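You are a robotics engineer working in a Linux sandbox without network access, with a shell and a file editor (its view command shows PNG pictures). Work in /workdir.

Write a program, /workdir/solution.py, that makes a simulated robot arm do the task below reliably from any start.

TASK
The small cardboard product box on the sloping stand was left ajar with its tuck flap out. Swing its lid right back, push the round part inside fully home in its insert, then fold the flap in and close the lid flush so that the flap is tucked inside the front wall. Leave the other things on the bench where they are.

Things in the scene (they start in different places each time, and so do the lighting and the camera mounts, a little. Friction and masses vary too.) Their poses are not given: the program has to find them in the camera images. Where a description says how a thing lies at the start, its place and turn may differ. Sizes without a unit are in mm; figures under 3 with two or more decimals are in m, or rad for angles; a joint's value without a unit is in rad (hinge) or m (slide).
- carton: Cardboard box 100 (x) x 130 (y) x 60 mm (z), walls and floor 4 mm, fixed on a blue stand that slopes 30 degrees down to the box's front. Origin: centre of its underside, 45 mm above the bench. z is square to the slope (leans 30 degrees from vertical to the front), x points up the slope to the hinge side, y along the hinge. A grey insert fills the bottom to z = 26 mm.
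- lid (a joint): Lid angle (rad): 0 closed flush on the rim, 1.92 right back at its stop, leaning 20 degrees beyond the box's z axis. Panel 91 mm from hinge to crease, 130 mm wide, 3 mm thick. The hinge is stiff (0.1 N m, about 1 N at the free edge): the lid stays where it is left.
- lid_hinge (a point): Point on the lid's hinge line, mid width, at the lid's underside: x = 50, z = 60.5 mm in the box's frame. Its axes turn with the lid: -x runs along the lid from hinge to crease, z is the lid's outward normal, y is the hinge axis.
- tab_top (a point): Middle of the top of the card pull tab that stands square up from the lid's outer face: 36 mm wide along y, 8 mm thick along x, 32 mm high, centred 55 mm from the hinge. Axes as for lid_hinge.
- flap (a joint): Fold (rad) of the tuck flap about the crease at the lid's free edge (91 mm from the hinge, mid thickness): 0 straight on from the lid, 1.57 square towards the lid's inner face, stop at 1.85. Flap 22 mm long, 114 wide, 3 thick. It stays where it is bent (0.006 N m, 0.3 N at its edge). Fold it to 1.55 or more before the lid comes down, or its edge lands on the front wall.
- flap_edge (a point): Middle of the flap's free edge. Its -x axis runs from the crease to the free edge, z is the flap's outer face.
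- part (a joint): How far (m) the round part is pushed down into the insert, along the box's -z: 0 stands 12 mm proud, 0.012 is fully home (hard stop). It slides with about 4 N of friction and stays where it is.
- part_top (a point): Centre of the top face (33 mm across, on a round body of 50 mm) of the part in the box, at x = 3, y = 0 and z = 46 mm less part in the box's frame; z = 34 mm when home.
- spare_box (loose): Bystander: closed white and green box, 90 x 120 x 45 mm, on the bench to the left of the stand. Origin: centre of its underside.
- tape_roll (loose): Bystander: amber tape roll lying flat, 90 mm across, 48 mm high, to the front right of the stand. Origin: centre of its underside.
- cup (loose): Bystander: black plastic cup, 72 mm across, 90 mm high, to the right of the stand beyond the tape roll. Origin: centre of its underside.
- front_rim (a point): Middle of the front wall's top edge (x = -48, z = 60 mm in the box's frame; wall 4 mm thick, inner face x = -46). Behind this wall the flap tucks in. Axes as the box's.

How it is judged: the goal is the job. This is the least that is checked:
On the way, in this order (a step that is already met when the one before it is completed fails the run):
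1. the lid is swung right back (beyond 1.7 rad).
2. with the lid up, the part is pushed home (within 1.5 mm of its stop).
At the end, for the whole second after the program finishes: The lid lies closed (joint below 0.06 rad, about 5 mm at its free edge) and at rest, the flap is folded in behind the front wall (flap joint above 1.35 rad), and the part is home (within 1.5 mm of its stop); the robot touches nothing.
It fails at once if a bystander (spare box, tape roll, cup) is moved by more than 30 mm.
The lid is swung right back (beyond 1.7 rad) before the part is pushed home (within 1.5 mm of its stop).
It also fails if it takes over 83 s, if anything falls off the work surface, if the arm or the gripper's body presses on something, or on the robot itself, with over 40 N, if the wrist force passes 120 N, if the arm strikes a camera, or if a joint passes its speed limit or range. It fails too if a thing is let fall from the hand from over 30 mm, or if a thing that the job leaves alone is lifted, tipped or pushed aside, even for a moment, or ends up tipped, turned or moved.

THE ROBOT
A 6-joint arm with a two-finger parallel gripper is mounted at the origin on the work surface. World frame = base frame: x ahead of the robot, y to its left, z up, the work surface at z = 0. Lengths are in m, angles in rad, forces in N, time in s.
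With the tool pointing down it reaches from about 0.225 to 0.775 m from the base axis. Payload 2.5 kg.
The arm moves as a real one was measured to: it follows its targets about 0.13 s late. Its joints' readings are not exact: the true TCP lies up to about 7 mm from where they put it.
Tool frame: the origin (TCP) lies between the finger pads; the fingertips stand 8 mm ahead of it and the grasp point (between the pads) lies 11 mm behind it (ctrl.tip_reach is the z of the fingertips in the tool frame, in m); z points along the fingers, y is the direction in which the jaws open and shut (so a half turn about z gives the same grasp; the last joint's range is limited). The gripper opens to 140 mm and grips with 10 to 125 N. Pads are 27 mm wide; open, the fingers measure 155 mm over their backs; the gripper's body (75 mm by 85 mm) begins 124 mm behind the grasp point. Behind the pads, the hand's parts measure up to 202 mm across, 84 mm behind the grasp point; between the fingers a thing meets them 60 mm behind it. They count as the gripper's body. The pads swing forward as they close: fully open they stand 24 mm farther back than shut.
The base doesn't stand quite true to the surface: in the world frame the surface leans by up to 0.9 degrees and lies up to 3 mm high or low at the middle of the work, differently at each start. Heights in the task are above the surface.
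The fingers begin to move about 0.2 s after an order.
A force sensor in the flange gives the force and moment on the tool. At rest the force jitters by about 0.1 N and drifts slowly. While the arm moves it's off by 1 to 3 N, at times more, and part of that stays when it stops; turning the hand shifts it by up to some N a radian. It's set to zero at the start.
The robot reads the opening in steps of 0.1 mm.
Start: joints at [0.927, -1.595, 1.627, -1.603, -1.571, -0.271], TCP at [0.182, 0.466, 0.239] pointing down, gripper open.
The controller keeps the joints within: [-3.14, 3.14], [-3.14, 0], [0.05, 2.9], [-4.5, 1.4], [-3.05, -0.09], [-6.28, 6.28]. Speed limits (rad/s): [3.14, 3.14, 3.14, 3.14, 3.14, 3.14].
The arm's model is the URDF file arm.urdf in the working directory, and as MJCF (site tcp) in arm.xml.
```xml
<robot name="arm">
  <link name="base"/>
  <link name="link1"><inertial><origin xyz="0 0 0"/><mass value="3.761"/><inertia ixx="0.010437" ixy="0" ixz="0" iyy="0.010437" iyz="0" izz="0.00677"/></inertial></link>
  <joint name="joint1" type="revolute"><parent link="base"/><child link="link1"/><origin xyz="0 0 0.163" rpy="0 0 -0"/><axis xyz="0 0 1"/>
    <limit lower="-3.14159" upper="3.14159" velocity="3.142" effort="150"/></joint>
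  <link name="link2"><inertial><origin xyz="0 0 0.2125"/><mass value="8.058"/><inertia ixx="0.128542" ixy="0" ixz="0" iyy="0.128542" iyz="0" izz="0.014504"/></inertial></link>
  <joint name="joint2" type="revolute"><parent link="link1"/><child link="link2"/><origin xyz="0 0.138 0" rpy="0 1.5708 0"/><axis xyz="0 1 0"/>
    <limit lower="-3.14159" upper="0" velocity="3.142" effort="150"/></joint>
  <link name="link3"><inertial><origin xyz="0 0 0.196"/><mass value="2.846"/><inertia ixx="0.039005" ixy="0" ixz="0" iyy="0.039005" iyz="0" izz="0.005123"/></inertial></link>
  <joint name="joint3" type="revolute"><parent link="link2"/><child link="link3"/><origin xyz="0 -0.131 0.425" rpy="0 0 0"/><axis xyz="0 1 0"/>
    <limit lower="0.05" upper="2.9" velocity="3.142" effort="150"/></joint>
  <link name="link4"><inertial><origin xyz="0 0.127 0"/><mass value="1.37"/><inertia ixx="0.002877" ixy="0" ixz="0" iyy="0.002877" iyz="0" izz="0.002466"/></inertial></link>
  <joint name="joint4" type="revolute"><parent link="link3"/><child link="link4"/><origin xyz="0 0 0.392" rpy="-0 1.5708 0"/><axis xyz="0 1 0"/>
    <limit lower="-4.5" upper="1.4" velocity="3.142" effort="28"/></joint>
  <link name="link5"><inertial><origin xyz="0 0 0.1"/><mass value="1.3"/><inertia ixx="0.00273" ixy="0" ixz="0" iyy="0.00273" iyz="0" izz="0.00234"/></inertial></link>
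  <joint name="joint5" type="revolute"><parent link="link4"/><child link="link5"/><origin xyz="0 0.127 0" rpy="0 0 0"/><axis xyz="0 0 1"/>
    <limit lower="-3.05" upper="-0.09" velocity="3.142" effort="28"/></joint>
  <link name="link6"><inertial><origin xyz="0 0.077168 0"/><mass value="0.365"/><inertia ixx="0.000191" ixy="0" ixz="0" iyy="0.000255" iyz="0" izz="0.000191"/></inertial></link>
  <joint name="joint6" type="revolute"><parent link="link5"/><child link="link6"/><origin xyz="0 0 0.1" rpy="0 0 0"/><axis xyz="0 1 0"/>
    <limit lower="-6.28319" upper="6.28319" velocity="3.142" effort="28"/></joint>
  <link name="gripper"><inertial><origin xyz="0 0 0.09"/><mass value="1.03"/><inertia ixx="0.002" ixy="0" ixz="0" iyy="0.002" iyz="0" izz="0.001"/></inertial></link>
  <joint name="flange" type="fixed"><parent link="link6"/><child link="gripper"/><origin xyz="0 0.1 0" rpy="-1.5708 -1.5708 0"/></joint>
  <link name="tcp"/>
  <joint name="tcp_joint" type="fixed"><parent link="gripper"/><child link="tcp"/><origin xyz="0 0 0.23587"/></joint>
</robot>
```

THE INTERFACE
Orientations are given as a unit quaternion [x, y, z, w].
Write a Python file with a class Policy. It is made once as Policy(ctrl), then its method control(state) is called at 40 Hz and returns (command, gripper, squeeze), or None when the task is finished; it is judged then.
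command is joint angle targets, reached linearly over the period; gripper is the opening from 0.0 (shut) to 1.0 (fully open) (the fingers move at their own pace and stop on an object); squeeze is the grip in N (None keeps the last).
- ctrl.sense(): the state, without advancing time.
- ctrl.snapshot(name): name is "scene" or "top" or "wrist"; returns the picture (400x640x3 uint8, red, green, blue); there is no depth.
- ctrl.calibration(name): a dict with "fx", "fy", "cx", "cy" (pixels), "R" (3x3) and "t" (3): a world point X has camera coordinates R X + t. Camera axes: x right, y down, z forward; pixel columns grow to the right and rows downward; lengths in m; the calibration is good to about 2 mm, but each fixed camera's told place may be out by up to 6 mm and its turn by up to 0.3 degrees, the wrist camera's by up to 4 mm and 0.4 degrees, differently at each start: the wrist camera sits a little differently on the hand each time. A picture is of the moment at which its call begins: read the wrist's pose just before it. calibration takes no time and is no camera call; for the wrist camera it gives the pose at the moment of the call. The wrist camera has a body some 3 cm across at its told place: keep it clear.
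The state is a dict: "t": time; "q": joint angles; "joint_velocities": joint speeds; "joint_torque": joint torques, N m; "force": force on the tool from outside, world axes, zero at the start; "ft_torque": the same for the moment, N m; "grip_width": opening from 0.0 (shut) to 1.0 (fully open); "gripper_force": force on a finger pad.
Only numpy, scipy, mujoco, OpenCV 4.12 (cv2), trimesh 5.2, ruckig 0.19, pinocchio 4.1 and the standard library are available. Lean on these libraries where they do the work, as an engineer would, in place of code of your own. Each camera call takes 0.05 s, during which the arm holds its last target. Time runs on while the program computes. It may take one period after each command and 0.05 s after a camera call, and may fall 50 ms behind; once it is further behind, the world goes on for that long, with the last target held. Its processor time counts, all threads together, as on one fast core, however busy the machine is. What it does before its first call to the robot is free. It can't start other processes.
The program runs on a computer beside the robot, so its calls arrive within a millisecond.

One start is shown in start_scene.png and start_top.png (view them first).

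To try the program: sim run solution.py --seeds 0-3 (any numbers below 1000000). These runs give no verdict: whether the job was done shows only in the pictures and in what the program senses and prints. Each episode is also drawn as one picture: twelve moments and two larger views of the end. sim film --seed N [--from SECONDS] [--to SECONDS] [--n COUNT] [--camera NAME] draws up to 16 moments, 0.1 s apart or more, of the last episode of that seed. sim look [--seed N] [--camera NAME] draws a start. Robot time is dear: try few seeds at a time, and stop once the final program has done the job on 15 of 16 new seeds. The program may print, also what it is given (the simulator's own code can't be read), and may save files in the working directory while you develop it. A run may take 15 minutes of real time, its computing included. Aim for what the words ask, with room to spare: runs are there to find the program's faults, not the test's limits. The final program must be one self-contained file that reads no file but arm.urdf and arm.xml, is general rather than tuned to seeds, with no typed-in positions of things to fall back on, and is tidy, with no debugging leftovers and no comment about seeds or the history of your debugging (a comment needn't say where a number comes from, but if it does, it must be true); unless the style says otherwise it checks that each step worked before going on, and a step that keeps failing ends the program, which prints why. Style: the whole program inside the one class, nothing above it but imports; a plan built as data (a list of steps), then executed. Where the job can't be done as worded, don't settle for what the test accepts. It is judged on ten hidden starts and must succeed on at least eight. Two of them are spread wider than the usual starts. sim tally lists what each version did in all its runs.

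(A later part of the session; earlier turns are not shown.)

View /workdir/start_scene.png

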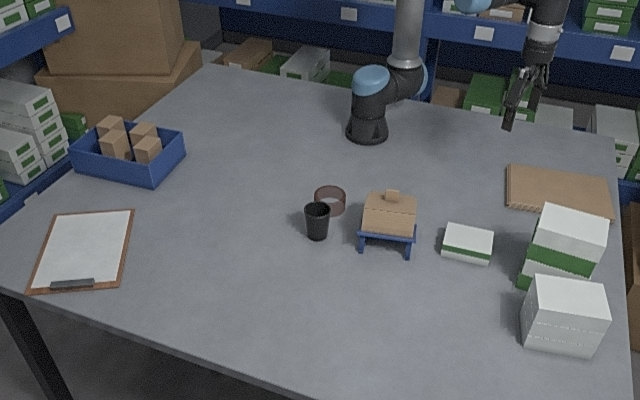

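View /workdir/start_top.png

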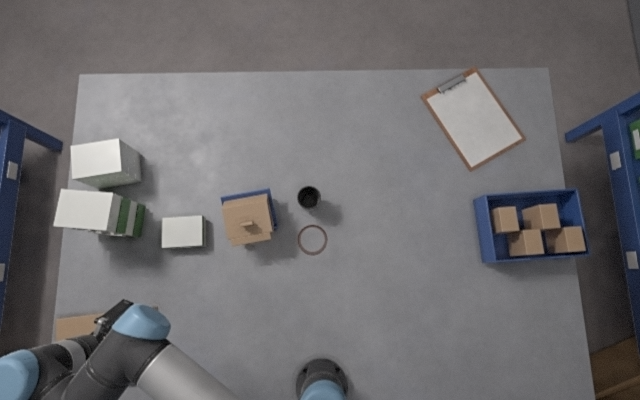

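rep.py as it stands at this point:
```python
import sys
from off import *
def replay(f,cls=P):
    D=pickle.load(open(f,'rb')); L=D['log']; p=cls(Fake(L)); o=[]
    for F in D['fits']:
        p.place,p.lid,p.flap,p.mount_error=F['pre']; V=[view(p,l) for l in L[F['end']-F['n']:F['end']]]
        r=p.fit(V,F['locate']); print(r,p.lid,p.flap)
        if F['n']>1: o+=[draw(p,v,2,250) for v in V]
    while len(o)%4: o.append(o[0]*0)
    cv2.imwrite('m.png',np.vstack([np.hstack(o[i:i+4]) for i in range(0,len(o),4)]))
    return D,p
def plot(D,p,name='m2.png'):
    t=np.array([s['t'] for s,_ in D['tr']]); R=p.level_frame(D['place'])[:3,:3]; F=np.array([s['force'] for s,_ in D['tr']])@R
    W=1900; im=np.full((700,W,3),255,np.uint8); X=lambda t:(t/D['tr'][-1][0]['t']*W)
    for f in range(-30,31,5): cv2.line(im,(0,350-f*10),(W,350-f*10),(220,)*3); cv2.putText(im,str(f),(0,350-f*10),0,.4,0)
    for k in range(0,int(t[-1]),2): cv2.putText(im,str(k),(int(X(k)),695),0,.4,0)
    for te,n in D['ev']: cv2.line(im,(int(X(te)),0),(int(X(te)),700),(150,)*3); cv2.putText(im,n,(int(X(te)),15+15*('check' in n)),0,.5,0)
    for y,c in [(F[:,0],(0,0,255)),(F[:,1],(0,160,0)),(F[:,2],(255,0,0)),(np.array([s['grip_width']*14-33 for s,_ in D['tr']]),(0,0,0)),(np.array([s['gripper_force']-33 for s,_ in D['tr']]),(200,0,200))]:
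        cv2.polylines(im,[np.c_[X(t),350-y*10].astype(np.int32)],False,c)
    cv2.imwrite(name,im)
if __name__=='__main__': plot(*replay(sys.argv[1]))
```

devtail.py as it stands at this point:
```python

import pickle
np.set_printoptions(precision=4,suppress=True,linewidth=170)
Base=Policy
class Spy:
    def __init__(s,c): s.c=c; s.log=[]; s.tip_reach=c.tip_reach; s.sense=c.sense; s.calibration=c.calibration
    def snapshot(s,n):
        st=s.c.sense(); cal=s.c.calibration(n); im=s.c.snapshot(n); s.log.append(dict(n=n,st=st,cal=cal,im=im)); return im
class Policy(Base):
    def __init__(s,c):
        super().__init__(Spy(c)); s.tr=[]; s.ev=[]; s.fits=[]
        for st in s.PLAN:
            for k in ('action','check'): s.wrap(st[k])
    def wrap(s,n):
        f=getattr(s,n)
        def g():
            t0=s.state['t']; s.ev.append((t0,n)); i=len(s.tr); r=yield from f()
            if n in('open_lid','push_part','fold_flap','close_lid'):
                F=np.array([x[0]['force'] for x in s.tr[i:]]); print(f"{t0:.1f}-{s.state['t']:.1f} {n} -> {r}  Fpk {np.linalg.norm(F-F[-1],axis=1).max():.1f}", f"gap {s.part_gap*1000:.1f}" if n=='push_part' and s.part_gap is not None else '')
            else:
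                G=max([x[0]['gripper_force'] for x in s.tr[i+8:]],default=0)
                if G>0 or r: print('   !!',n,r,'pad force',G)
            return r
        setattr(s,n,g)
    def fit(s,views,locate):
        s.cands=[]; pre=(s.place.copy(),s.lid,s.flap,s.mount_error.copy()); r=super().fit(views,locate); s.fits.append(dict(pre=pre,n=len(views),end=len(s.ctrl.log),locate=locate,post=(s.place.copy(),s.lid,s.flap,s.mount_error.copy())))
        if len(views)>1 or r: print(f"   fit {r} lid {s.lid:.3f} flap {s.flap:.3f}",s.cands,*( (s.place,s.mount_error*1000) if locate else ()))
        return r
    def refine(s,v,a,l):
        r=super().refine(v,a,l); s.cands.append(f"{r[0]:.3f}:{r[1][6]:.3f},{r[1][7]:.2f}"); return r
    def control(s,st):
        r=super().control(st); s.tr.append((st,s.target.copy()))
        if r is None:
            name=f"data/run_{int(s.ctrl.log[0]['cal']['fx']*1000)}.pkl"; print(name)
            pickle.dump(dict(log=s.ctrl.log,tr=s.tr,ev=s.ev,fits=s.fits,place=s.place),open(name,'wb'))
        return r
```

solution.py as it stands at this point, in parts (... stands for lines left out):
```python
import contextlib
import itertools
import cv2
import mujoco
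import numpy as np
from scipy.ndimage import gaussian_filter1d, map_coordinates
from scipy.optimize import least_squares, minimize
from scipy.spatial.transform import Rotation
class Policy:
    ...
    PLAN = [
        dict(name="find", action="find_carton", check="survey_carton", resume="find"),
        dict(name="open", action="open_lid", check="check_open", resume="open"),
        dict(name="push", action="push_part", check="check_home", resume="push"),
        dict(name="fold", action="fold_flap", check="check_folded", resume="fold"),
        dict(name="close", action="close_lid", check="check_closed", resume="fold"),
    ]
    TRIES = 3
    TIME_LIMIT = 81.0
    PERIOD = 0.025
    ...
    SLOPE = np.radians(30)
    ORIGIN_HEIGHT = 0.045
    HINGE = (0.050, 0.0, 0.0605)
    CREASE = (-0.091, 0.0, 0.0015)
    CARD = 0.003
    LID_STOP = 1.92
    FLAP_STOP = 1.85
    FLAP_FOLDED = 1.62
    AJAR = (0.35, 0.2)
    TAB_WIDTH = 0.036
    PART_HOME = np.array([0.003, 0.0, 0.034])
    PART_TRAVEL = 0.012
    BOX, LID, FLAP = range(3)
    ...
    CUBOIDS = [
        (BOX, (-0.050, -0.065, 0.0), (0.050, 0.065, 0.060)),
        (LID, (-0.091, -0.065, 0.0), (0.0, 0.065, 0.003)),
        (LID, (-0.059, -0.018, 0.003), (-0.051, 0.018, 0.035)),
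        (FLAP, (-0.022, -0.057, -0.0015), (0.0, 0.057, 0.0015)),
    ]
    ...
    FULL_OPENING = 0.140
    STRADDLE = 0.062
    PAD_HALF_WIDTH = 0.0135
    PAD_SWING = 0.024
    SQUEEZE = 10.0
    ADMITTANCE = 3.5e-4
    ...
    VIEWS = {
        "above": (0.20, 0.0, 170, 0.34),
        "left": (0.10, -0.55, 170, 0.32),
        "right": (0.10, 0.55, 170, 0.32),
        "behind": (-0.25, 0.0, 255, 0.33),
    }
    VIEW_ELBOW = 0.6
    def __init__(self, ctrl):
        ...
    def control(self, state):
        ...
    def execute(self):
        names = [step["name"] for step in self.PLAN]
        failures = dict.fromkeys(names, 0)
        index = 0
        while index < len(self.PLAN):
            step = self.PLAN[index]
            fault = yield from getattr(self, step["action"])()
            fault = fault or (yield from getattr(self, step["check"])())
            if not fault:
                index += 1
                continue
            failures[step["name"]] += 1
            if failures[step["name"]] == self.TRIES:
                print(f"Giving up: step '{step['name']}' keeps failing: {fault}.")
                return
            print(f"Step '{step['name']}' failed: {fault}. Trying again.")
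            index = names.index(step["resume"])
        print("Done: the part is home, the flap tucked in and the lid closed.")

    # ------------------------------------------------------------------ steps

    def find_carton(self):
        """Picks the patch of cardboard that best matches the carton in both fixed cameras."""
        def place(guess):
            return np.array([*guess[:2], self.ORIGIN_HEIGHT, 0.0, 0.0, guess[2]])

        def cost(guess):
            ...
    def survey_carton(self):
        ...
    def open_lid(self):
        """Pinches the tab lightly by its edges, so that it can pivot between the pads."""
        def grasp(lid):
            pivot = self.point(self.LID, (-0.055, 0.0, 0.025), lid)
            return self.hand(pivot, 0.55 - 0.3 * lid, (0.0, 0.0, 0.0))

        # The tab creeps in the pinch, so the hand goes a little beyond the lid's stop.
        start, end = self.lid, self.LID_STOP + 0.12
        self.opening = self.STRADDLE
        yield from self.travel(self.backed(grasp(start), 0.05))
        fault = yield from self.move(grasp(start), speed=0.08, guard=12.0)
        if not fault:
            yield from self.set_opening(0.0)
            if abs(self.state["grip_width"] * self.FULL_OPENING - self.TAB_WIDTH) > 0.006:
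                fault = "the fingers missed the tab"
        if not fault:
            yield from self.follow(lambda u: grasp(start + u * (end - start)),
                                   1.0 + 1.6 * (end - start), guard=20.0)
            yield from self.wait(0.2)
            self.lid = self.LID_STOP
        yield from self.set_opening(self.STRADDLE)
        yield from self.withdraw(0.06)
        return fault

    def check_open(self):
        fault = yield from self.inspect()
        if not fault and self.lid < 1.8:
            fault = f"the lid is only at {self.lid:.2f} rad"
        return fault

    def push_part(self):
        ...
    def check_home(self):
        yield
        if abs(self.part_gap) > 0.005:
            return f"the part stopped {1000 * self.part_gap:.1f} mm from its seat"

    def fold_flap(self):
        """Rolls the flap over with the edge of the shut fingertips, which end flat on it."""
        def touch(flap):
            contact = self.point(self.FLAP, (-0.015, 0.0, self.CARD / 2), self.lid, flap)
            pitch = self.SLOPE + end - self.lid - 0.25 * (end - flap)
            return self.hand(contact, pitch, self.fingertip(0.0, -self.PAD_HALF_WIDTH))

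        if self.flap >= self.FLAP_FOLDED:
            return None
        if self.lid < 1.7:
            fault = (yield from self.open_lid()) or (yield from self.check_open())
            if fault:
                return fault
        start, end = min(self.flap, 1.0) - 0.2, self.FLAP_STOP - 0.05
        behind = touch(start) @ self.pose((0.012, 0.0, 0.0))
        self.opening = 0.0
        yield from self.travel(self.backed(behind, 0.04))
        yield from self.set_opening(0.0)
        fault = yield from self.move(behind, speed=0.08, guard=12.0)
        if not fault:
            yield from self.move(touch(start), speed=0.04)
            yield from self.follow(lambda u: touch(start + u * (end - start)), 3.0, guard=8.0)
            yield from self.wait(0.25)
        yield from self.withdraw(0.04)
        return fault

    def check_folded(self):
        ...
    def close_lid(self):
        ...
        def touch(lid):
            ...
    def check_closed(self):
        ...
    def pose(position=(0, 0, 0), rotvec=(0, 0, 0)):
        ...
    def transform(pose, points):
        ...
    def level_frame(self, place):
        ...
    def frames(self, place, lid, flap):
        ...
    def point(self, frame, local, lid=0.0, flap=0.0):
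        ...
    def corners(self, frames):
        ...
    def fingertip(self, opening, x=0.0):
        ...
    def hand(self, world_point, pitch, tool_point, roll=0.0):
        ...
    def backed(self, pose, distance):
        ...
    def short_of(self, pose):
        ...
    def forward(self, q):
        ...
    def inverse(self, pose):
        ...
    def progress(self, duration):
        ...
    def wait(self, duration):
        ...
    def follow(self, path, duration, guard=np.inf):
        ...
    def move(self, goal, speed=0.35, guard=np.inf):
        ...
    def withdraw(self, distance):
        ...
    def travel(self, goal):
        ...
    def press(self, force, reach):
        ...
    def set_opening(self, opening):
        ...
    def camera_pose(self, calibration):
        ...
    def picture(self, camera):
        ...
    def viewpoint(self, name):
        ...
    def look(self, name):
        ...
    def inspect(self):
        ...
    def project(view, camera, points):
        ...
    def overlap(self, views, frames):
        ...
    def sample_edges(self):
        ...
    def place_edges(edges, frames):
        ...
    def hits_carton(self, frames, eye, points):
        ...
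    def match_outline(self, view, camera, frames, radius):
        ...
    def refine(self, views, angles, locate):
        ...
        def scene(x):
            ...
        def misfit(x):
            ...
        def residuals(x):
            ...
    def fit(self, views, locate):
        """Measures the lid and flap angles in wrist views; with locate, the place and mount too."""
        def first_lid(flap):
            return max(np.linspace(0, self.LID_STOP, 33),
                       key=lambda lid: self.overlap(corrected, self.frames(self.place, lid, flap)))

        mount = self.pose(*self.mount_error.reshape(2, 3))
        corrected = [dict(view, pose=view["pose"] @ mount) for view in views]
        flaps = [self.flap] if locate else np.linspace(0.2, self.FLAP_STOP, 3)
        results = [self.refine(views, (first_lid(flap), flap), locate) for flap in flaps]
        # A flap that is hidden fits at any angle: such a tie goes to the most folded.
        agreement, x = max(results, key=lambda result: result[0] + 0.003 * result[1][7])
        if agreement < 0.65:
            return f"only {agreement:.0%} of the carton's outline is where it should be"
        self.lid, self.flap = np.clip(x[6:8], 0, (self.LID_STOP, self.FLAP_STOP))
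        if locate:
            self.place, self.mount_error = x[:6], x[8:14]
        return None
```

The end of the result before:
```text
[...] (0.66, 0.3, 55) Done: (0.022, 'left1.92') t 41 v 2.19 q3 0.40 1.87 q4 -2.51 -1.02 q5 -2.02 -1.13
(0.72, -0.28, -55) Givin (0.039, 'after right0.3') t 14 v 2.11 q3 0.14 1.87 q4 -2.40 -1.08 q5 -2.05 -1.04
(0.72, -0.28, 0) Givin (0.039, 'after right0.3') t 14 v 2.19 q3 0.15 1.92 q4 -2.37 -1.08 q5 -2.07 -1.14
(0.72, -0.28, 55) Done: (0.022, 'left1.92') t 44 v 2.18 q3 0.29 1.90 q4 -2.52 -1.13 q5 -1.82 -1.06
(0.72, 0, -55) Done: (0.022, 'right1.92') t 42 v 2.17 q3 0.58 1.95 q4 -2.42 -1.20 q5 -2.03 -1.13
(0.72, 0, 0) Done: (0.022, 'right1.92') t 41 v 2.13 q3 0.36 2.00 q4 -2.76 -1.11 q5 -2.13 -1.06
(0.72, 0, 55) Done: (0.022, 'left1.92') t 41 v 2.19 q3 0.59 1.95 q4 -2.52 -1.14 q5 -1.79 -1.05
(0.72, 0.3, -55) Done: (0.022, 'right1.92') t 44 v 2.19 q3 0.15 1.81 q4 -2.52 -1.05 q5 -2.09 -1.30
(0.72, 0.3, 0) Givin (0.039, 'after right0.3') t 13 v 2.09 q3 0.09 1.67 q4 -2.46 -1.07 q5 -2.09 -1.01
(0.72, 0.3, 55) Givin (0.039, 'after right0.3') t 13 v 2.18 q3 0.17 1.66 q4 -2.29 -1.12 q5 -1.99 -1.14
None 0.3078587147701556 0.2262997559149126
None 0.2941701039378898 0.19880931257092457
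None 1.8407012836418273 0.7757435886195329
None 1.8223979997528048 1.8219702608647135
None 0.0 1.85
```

```bash
cd /workdir; cat solution.py devtail.py > dev.py; time sim run dev.py --seeds 118,126,141,153
```

```text
seed 118: ran (49.38 s, 0.81 s of it while the program computed)
  peaks (forces smoothed over 0.04 s; joint_speed as a share of its limit): {'wrist_N': 24.2, 'joint_speed': 0.6}
  printed:
       fit None lid 0.238 flap 0.222 ['0.949:0.238,0.22'] [ 0.6972  0.1229  0.049   0.0028 -0.009  -0.5455] [ 0.4822  0.9112 -0.5112 -1.0971  1.0957 -0.2995]
    7.8-15.4 open_lid -> None  Fpk 26.0 
       fit None lid 1.909 flap 0.149 ['0.863:1.909,0.15', '0.759:1.912,1.35', '0.759:1.911,1.36']
    18.4-26.7 push_part -> None  Fpk 19.6 gap 1.2
    26.7-33.1 fold_flap -> None  Fpk 7.4 
       fit None lid 1.916 flap 1.850 ['0.738:1.911,0.55', '0.737:1.912,0.56', '0.864:1.916,1.89']
    36.2-44.6 close_lid -> None  Fpk 8.7 
       fit None lid 0.000 flap 1.850 ['0.966:-0.002,0.62', '0.963:-0.005,1.03', '0.963:-0.005,1.85']
    Done: the part is home, the flap tucked in and the lid closed.
    data/run_393499.pkl
seed 126: ran (50.31 s, 0.86 s of it while the program computed)
  peaks (forces smoothed over 0.04 s; joint_speed as a share of its limit): {'wrist_N': 20.48, 'joint_speed': 0.65}
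  printed:
       fit None lid 0.160 flap 0.248 ['0.965:0.160,0.25'] [ 0.6187  0.2424  0.0463 -0.0063 -0.011   0.8384] [-0.3201  0.2024  0.6889 -3.5936 -2.5923 -1.5963]
    7.0-14.7 open_lid -> None  Fpk 20.9 
       fit None lid 1.920 flap 0.251 ['0.944:1.919,0.25', '0.814:1.920,1.27', '0.945:1.920,0.25']
    17.8-26.7 push_part -> None  Fpk 20.7 gap 0.0
    26.7-33.3 fold_flap -> None  Fpk 3.4 
       fit None lid 1.920 flap 1.825 ['0.743:1.917,0.69', '0.808:1.918,0.71', '0.948:1.921,1.83']
    36.5-45.4 close_lid -> None  Fpk 10.3 
       fit None lid 0.000 flap 1.850 ['0.973:-0.006,0.63', '0.972:-0.007,1.03', '0.972:-0.007,1.85']
    Done: the part is home, the flap tucked in and the lid closed.
    data/run_393499.pkl
seed 141: ran (51.63 s, 0.78 s of it while the program computed)
  peaks (forces smoothed over 0.04 s; joint_speed as a share of its limit): {'wrist_N': 20.15, 'joint_speed': 0.64}
  printed:
       fit None lid 0.193 flap 0.062 ['0.953:0.193,0.06'] [ 0.6799  0.0631  0.0516  0.0002 -0.0067 -0.6773] [-0.5707  0.2659  2.3519  0.3174  0.4237  0.1757]
    8.2-15.9 open_lid -> None  Fpk 20.5 
       fit None lid 1.912 flap 0.015 ['0.897:1.912,0.02', '0.815:1.915,1.31', '0.815:1.915,1.32']
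    19.0-27.7 push_part -> None  Fpk 19.3 gap -0.6
    27.7-34.4 fold_flap -> None  Fpk 3.7 
       fit None lid 1.916 flap 1.799 ['0.793:1.912,0.61', '0.794:1.912,0.62', '0.904:1.916,1.80']
    37.7-46.7 close_lid -> None  Fpk 9.1 
       fit None lid 0.000 flap 1.850 ['0.956:0.015,0.69', '0.962:-0.003,1.03', '0.962:-0.003,1.85']
    Done: the part is home, the flap tucked in and the lid closed.
    data/run_393499.pkl
seed 153: ran (51.48 s, 0.78 s of it while the program computed)
  peaks (forces smoothed over 0.04 s; joint_speed as a share of its limit): {'wrist_N': 27.2, 'joint_speed': 0.65}
  printed:
       fit None lid 0.218 flap 0.040 ['0.959:0.218,0.04'] [ 0.5521  0.0315  0.0459  0.0045 -0.004   0.2509] [-1.9599  0.8231  1.2679 -0.6035 -1.9666 -0.7166]
    7.2-14.8 open_lid -> None  Fpk 26.3 
       fit None lid 1.912 flap 0.024 ['0.871:1.912,0.02', '0.779:1.917,1.05', '0.781:1.916,1.07']
    18.4-28.1 push_part -> None  Fpk 29.6 gap 1.0
    28.1-34.5 fold_flap -> None  Fpk 8.5 
       fit None lid 1.920 flap 1.848 ['0.737:1.911,0.61', '0.736:1.913,0.63', '0.866:1.920,1.85']
    38.2-46.6 close_lid -> None  Fpk 10.9 
       fit None lid 0.001 flap 0.650 ['0.962:0.001,0.65', '0.958:-0.001,1.03', '0.958:-0.001,1.85']
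    Done: the part is home, the flap tucked in and the lid closed.
    data/run_393499.pkl
seed 118 drawn, picture: /workdir/pics/film_6_118.png
seed 126 drawn, picture: /workdir/pics/film_6_126.png
seed 141 drawn, picture: /workdir/pics/film_6_141.png
seed 153 drawn, picture: /workdir/pics/film_6_153.png
4 run

real	0m40.417s
user	0m0.032s
sys	0m0.010s
```

```bash
cd /workdir; python3 rep.py data/run_393499.pkl; python3 -c "
import cv2,numpy as np
o=[cv2.resize(cv2.imread(f'pics/film_6_{s}.png')[675:],None,fx=.8,fy=.8) for s in (118,126,141,153)]
cv2.imwrite('m3.png',np.vstack([np.hstack(o[:2]),np.hstack(o[2:])]))"
```

View /workdir/m.png

View /workdir/m2.png

View /workdir/m3.png

```text
None 0.17938904605905365 0.2855609693387653
None 0.15963820945029605 0.24784859019562747
None 1.92 0.2509935166436627
None 1.92 1.8250180989072542
None 0.0 1.85
```

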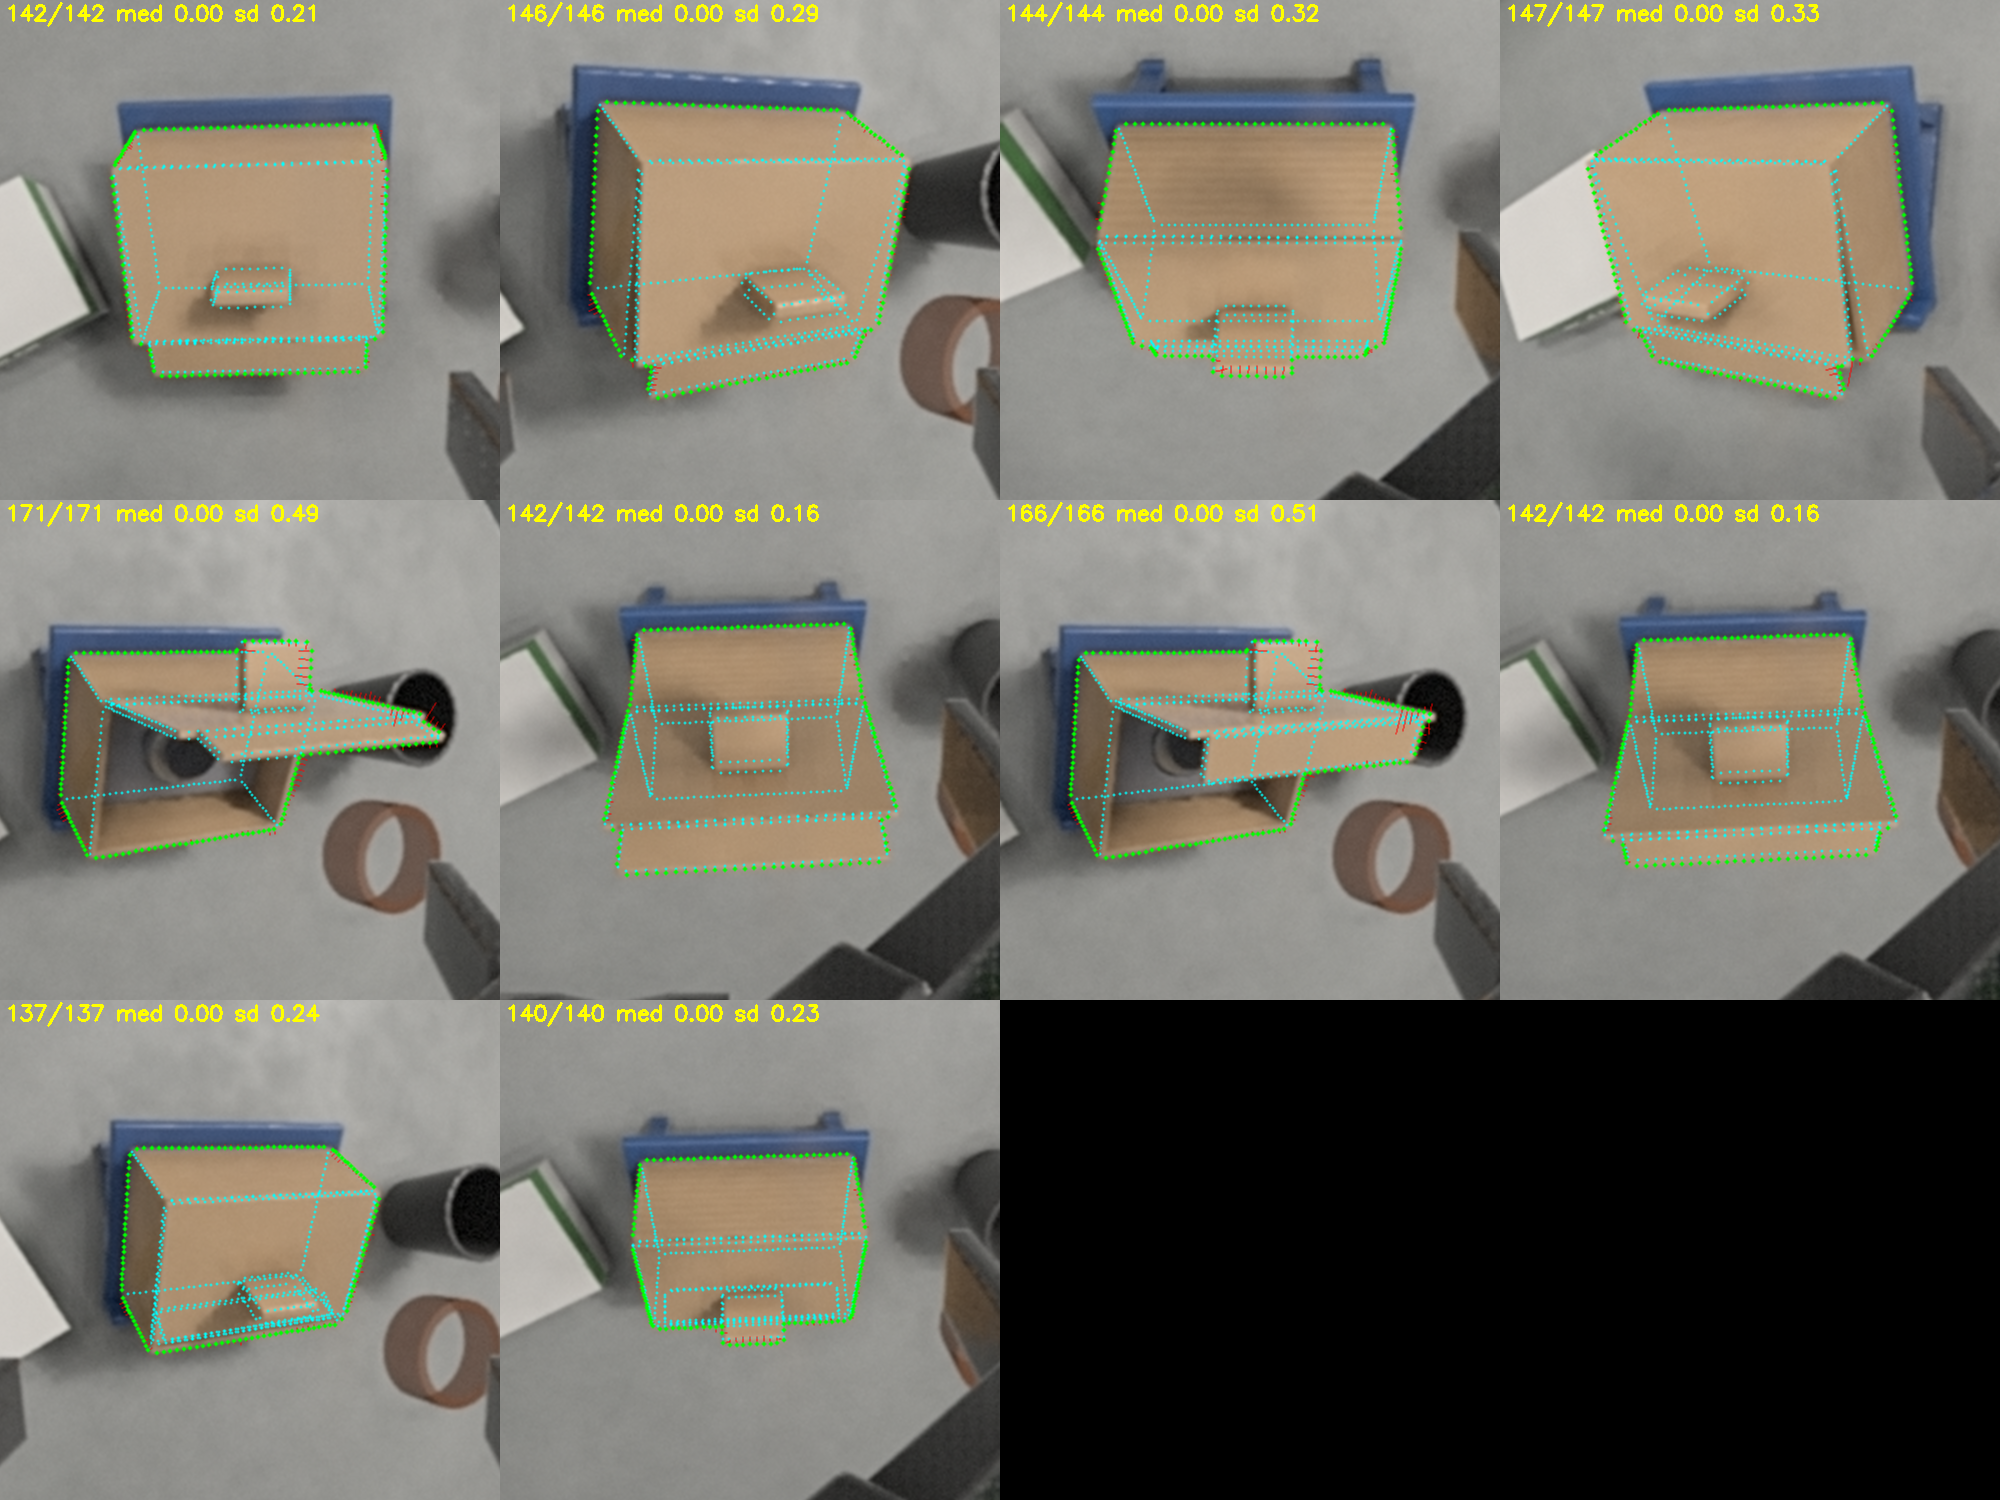

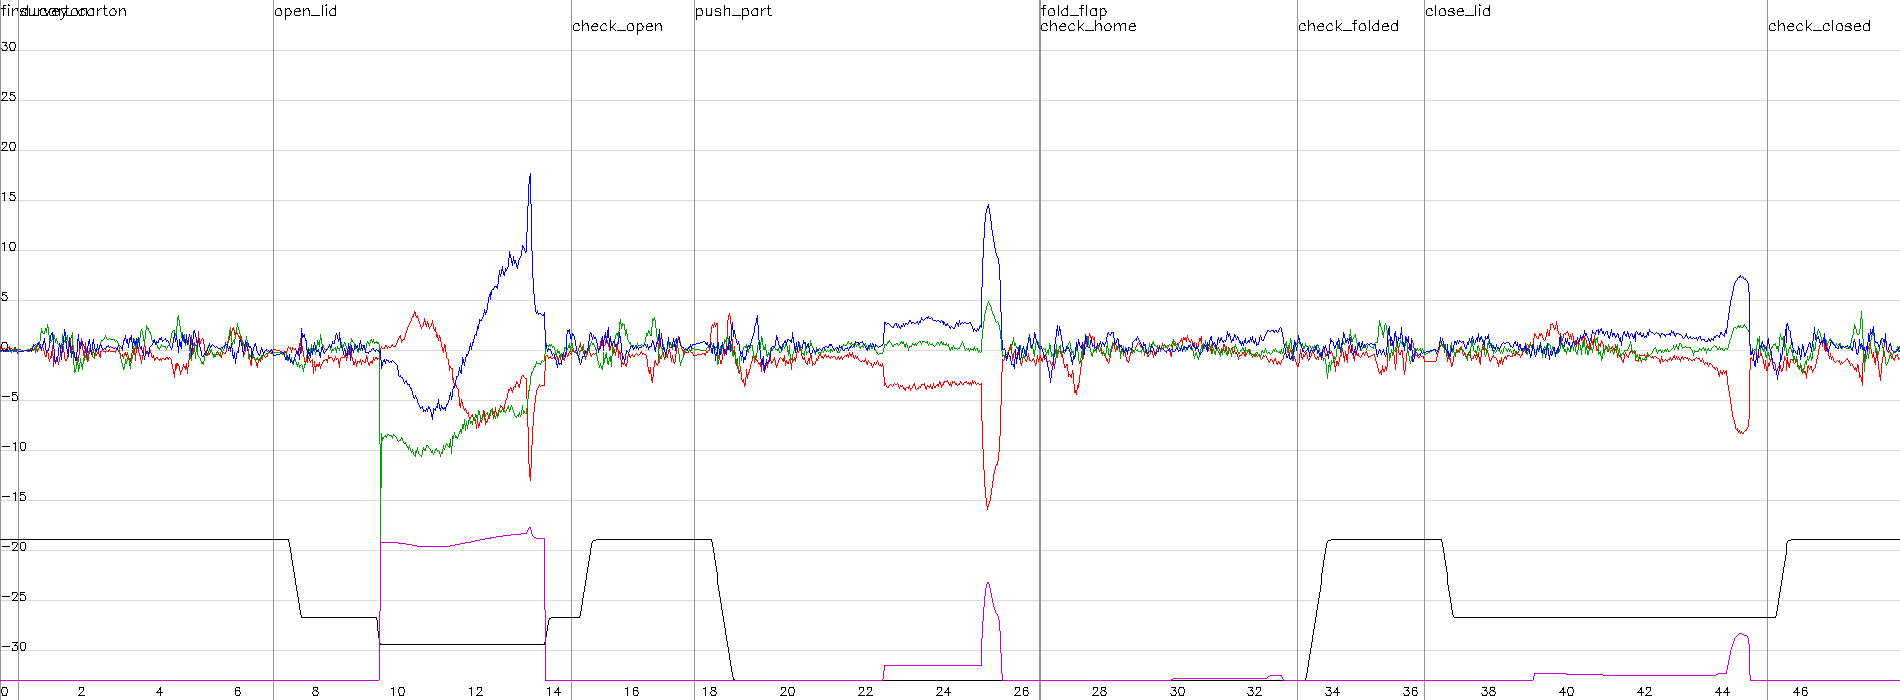

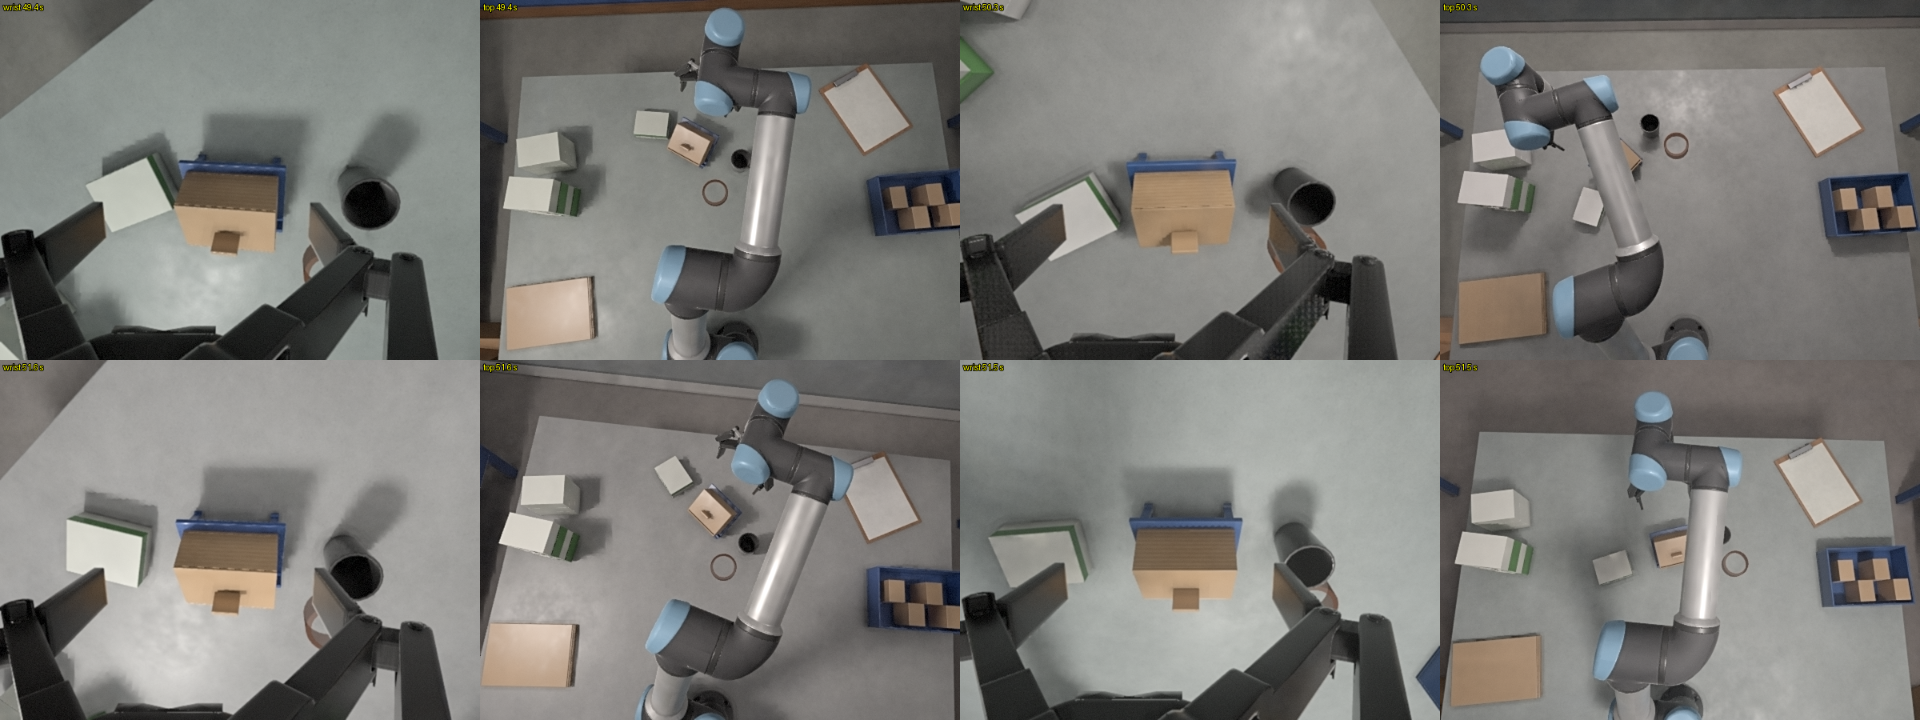

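```bash
cd /workdir; python3 - <<'E'
s=open('solution.py').read()
def rep(a,b):
    global s
    assert s.count(a)==1,a
    s=s.replace(a,b)
rep("""        if not fault:
            yield from self.set_opening(0.0)
            if abs(self.state["grip_width"] * self.FULL_OPENING - self.TAB_WIDTH) > 0.006:
                fault = "the fingers missed the tab"
        if not fault:
            yield from self.follow(lambda u: grasp(start + u * (end - start)),
""","""        fault = fault or (yield from self.pinch_tab())
        if not fault:
            centring = np.linalg.inv(grasp(start)) @ self.forward(self.target)
            yield from self.follow(lambda u: grasp(start + u * (end - start)) @ centring,
""")
rep("""    def check_open(self):""",'''    def pinch_tab(self):
        """Shuts the fingers on the tab, then gives way sideways to even out their load."""
        yield from self.wait(0.15)
        start, bias = self.forward(self.target), np.array(self.state["force"])
        yield from self.set_opening(0.0)
        if abs(self.state["grip_width"] * self.FULL_OPENING - self.TAB_WIDTH) > 0.006:
            return "the fingers missed the tab"
        shift = 0.0
        for _ in self.wait(0.6):
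            load = (self.state["force"] - bias) @ start[:3, 1]
            shift += self.ADMITTANCE * np.clip(load, -20, 20) * self.PERIOD
            self.target = self.inverse(start @ self.pose((0, shift, 0)))
            yield
        return None

    def check_open(self):''')
rep("start, end = min(self.flap, 1.0) - 0.2, self.FLAP_STOP - 0.05","start, end = -0.15, self.FLAP_STOP - 0.05")
rep("3.0, guard=8.0","3.0, guard=10.0")
rep("0.003 * result[1][7]","0.01 * result[1][7]")
rep("agreement < 0.65","agreement < 0.6")
rep("""            if not fault:
                index += 1
""","""            if not fault:
                print(f"Step '{step['name']}' done: {self.status()}.")
                index += 1
""")
rep("""    # ------------------------------------------------------------------ steps
""","""    def status(self):
        part = "not pushed" if self.part_gap is None else f"{1000 * self.part_gap:+.1f} mm from home"
        return f"lid {self.lid:.2f} rad, flap {self.flap:.2f} rad, part {part}"

    # ------------------------------------------------------------------ steps
""")
rep("""mm from its seat"
""","""mm from its seat"
        return None
""")
open('solution.py','w').write(s)
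s=open('devtail.py').read()
rep("int(s.ctrl.log[0]['cal']['fx']*1000)","int(s.place[0]*1e5)")
open('devtail.py','w').write(s)
E
cat solution.py devtail.py > dev.py
cat dev.py - > inject.py <<'E'
Dev=Policy
class Policy(Dev):
    n=0
    def fold_flap(s):
        s.n+=1
        if s.n>1: return (yield from super().fold_flap())
        yield
    def check_folded(s):
        if s.n>1: return (yield from super().check_folded())
E
sim run inject.py --seeds 156; sim run dev.py --seeds 120,150
```

```text
seed 156: ran (80.52 s, 1.19 s of it while the program computed)
  peaks (forces smoothed over 0.04 s; joint_speed as a share of its limit): {'wrist_N': 28.89, 'joint_speed': 0.65}
  printed:
       fit None lid 0.205 flap 0.138 ['0.966:0.205,0.14'] [ 0.4937 -0.2299  0.0496 -0.0121 -0.0111 -0.3888] [-1.1356  0.2872  0.9042 -4.2649 -2.1918 -0.7091]
    Step 'find' done: lid 0.21 rad, flap 0.14 rad, part not pushed.
    7.9-16.2 open_lid -> None  Fpk 28.6 
       fit None lid 1.918 flap 0.192 ['0.949:1.918,0.19', '0.864:1.919,0.95', '0.864:1.918,0.97']
    Step 'open' done: lid 1.92 rad, flap 0.19 rad, part not pushed.
    19.8-29.6 push_part -> None  Fpk 31.2 gap 0.6
    Step 'push' done: lid 1.92 rad, flap 0.19 rad, part +0.6 mm from home.
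    29.7-29.7 fold_flap -> None  Fpk 0.0 
    Step 'fold' done: lid 1.92 rad, flap 0.19 rad, part +0.6 mm from home.
    29.7-39.4 close_lid -> None  Fpk 11.1 
       fit None lid 0.000 flap 0.000 ['0.962:-0.010,-0.00', '0.803:-0.011,1.03', '0.803:-0.011,1.85']
       !! check_closed the flap lies outside the front wall pad force 0.0
    Step 'close' failed: the flap lies outside the front wall. Trying again.
    43.4-52.6 open_lid -> None  Fpk 28.8 
       fit None lid 1.920 flap 0.098 ['0.948:1.921,0.10', '0.860:1.920,1.07', '0.860:1.920,1.08']
    43.4-63.3 fold_flap -> None  Fpk 29.1 
       fit None lid 1.915 flap 1.850 ['0.814:1.911,0.66', '0.815:1.913,0.67', '0.951:1.915,1.86']
    Step 'fold' done: lid 1.91 rad, flap 1.85 rad, part +0.6 mm from home.
    67.0-75.5 close_lid -> None  Fpk 12.1 
       fit None lid 0.000 flap 1.850 ['0.964:-0.010,0.62', '0.961:-0.010,1.03', '0.961:-0.010,1.85']
    Step 'close' done: lid 0.00 rad, flap 1.85 rad, part +0.6 mm from home.
    Done: the part is home, the flap tucked in and the lid closed.
    data/run_49372.pkl
seed 156 drawn, picture: /workdir/pics/film_7_156.png
1 run
seed 120: ran (54.6 s, 0.78 s of it while the program computed)
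  peaks (forces smoothed over 0.04 s; joint_speed as a share of its limit): {'wrist_N': 29.2, 'joint_speed': 0.65}
  printed:
       fit None lid 0.239 flap 0.048 ['0.963:0.239,0.05'] [ 0.5215 -0.1638  0.046  -0.0101 -0.0023 -0.1766] [ 0.4885  1.2622  0.2574 -4.2646 -0.2272 -1.1406]
    Step 'find' done: lid 0.24 rad, flap 0.05 rad, part not pushed.
    7.7-16.0 open_lid -> None  Fpk 27.7 
       fit None lid 1.912 flap 0.027 ['0.890:1.912,0.03', '0.798:1.914,1.09', '0.553:1.352,2.20']
    Step 'open' done: lid 1.91 rad, flap 0.03 rad, part not pushed.
    20.6-30.3 push_part -> None  Fpk 30.1 gap 1.2
    Step 'push' done: lid 1.91 rad, flap 0.03 rad, part +1.2 mm from home.
    30.3-36.8 fold_flap -> None  Fpk 9.6 
       fit None lid 1.917 flap 1.850 ['0.762:1.909,0.60', '0.762:1.911,0.62', '0.895:1.917,1.87']
    Step 'fold' done: lid 1.92 rad, flap 1.85 rad, part +1.2 mm from home.
    41.4-49.7 close_lid -> None  Fpk 12.1 
       fit None lid 0.000 flap 1.850 ['0.973:0.000,0.66', '0.974:0.000,1.03', '0.974:0.000,1.85']
    Step 'close' done: lid 0.00 rad, flap 1.85 rad, part +1.2 mm from home.
    Done: the part is home, the flap tucked in and the lid closed.
    data/run_52151.pkl
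seed 150: ran (51.43 s, 0.75 s of it while the program computed)
  peaks (forces smoothed over 0.04 s; joint_speed as a share of its limit): {'wrist_N': 26.67, 'joint_speed': 0.55}
  printed:
       fit None lid 0.232 flap 0.199 ['0.955:0.232,0.20'] [ 0.4694  0.2125  0.0448 -0.0098 -0.0108 -0.0944] [-0.5199  1.0632 -0.1404 -5.3612 -1.3696  0.9248]
    Step 'find' done: lid 0.23 rad, flap 0.20 rad, part not pushed.
    7.2-15.4 open_lid -> None  Fpk 30.1 
       fit None lid 1.915 flap 0.177 ['0.961:1.915,0.18', '0.856:1.916,0.98', '0.858:1.914,2.40']
    Step 'open' done: lid 1.92 rad, flap 0.18 rad, part not pushed.
    19.0-28.3 push_part -> None  Fpk 26.4 gap 1.4
    Step 'push' done: lid 1.92 rad, flap 0.18 rad, part +1.4 mm from home.
    28.3-34.6 fold_flap -> None  Fpk 10.9 
       fit None lid 1.918 flap 1.850 ['0.740:1.914,0.60', '0.741:1.915,0.60', '0.944:1.918,1.86']
    Step 'fold' done: lid 1.92 rad, flap 1.85 rad, part +1.4 mm from home.
    38.3-46.5 close_lid -> None  Fpk 13.6 
       fit None lid 0.000 flap 1.850 ['0.976:-0.005,0.61', '0.974:-0.007,1.03', '0.974:-0.007,1.85']
    Step 'close' done: lid 0.00 rad, flap 1.85 rad, part +1.4 mm from home.
    Done: the part is home, the flap tucked in and the lid closed.
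    data/run_46938.pkl
seed 120 drawn, picture: /workdir/pics/film_9_120.png
seed 150 drawn, picture: /workdir/pics/film_9_150.png
2 run
```

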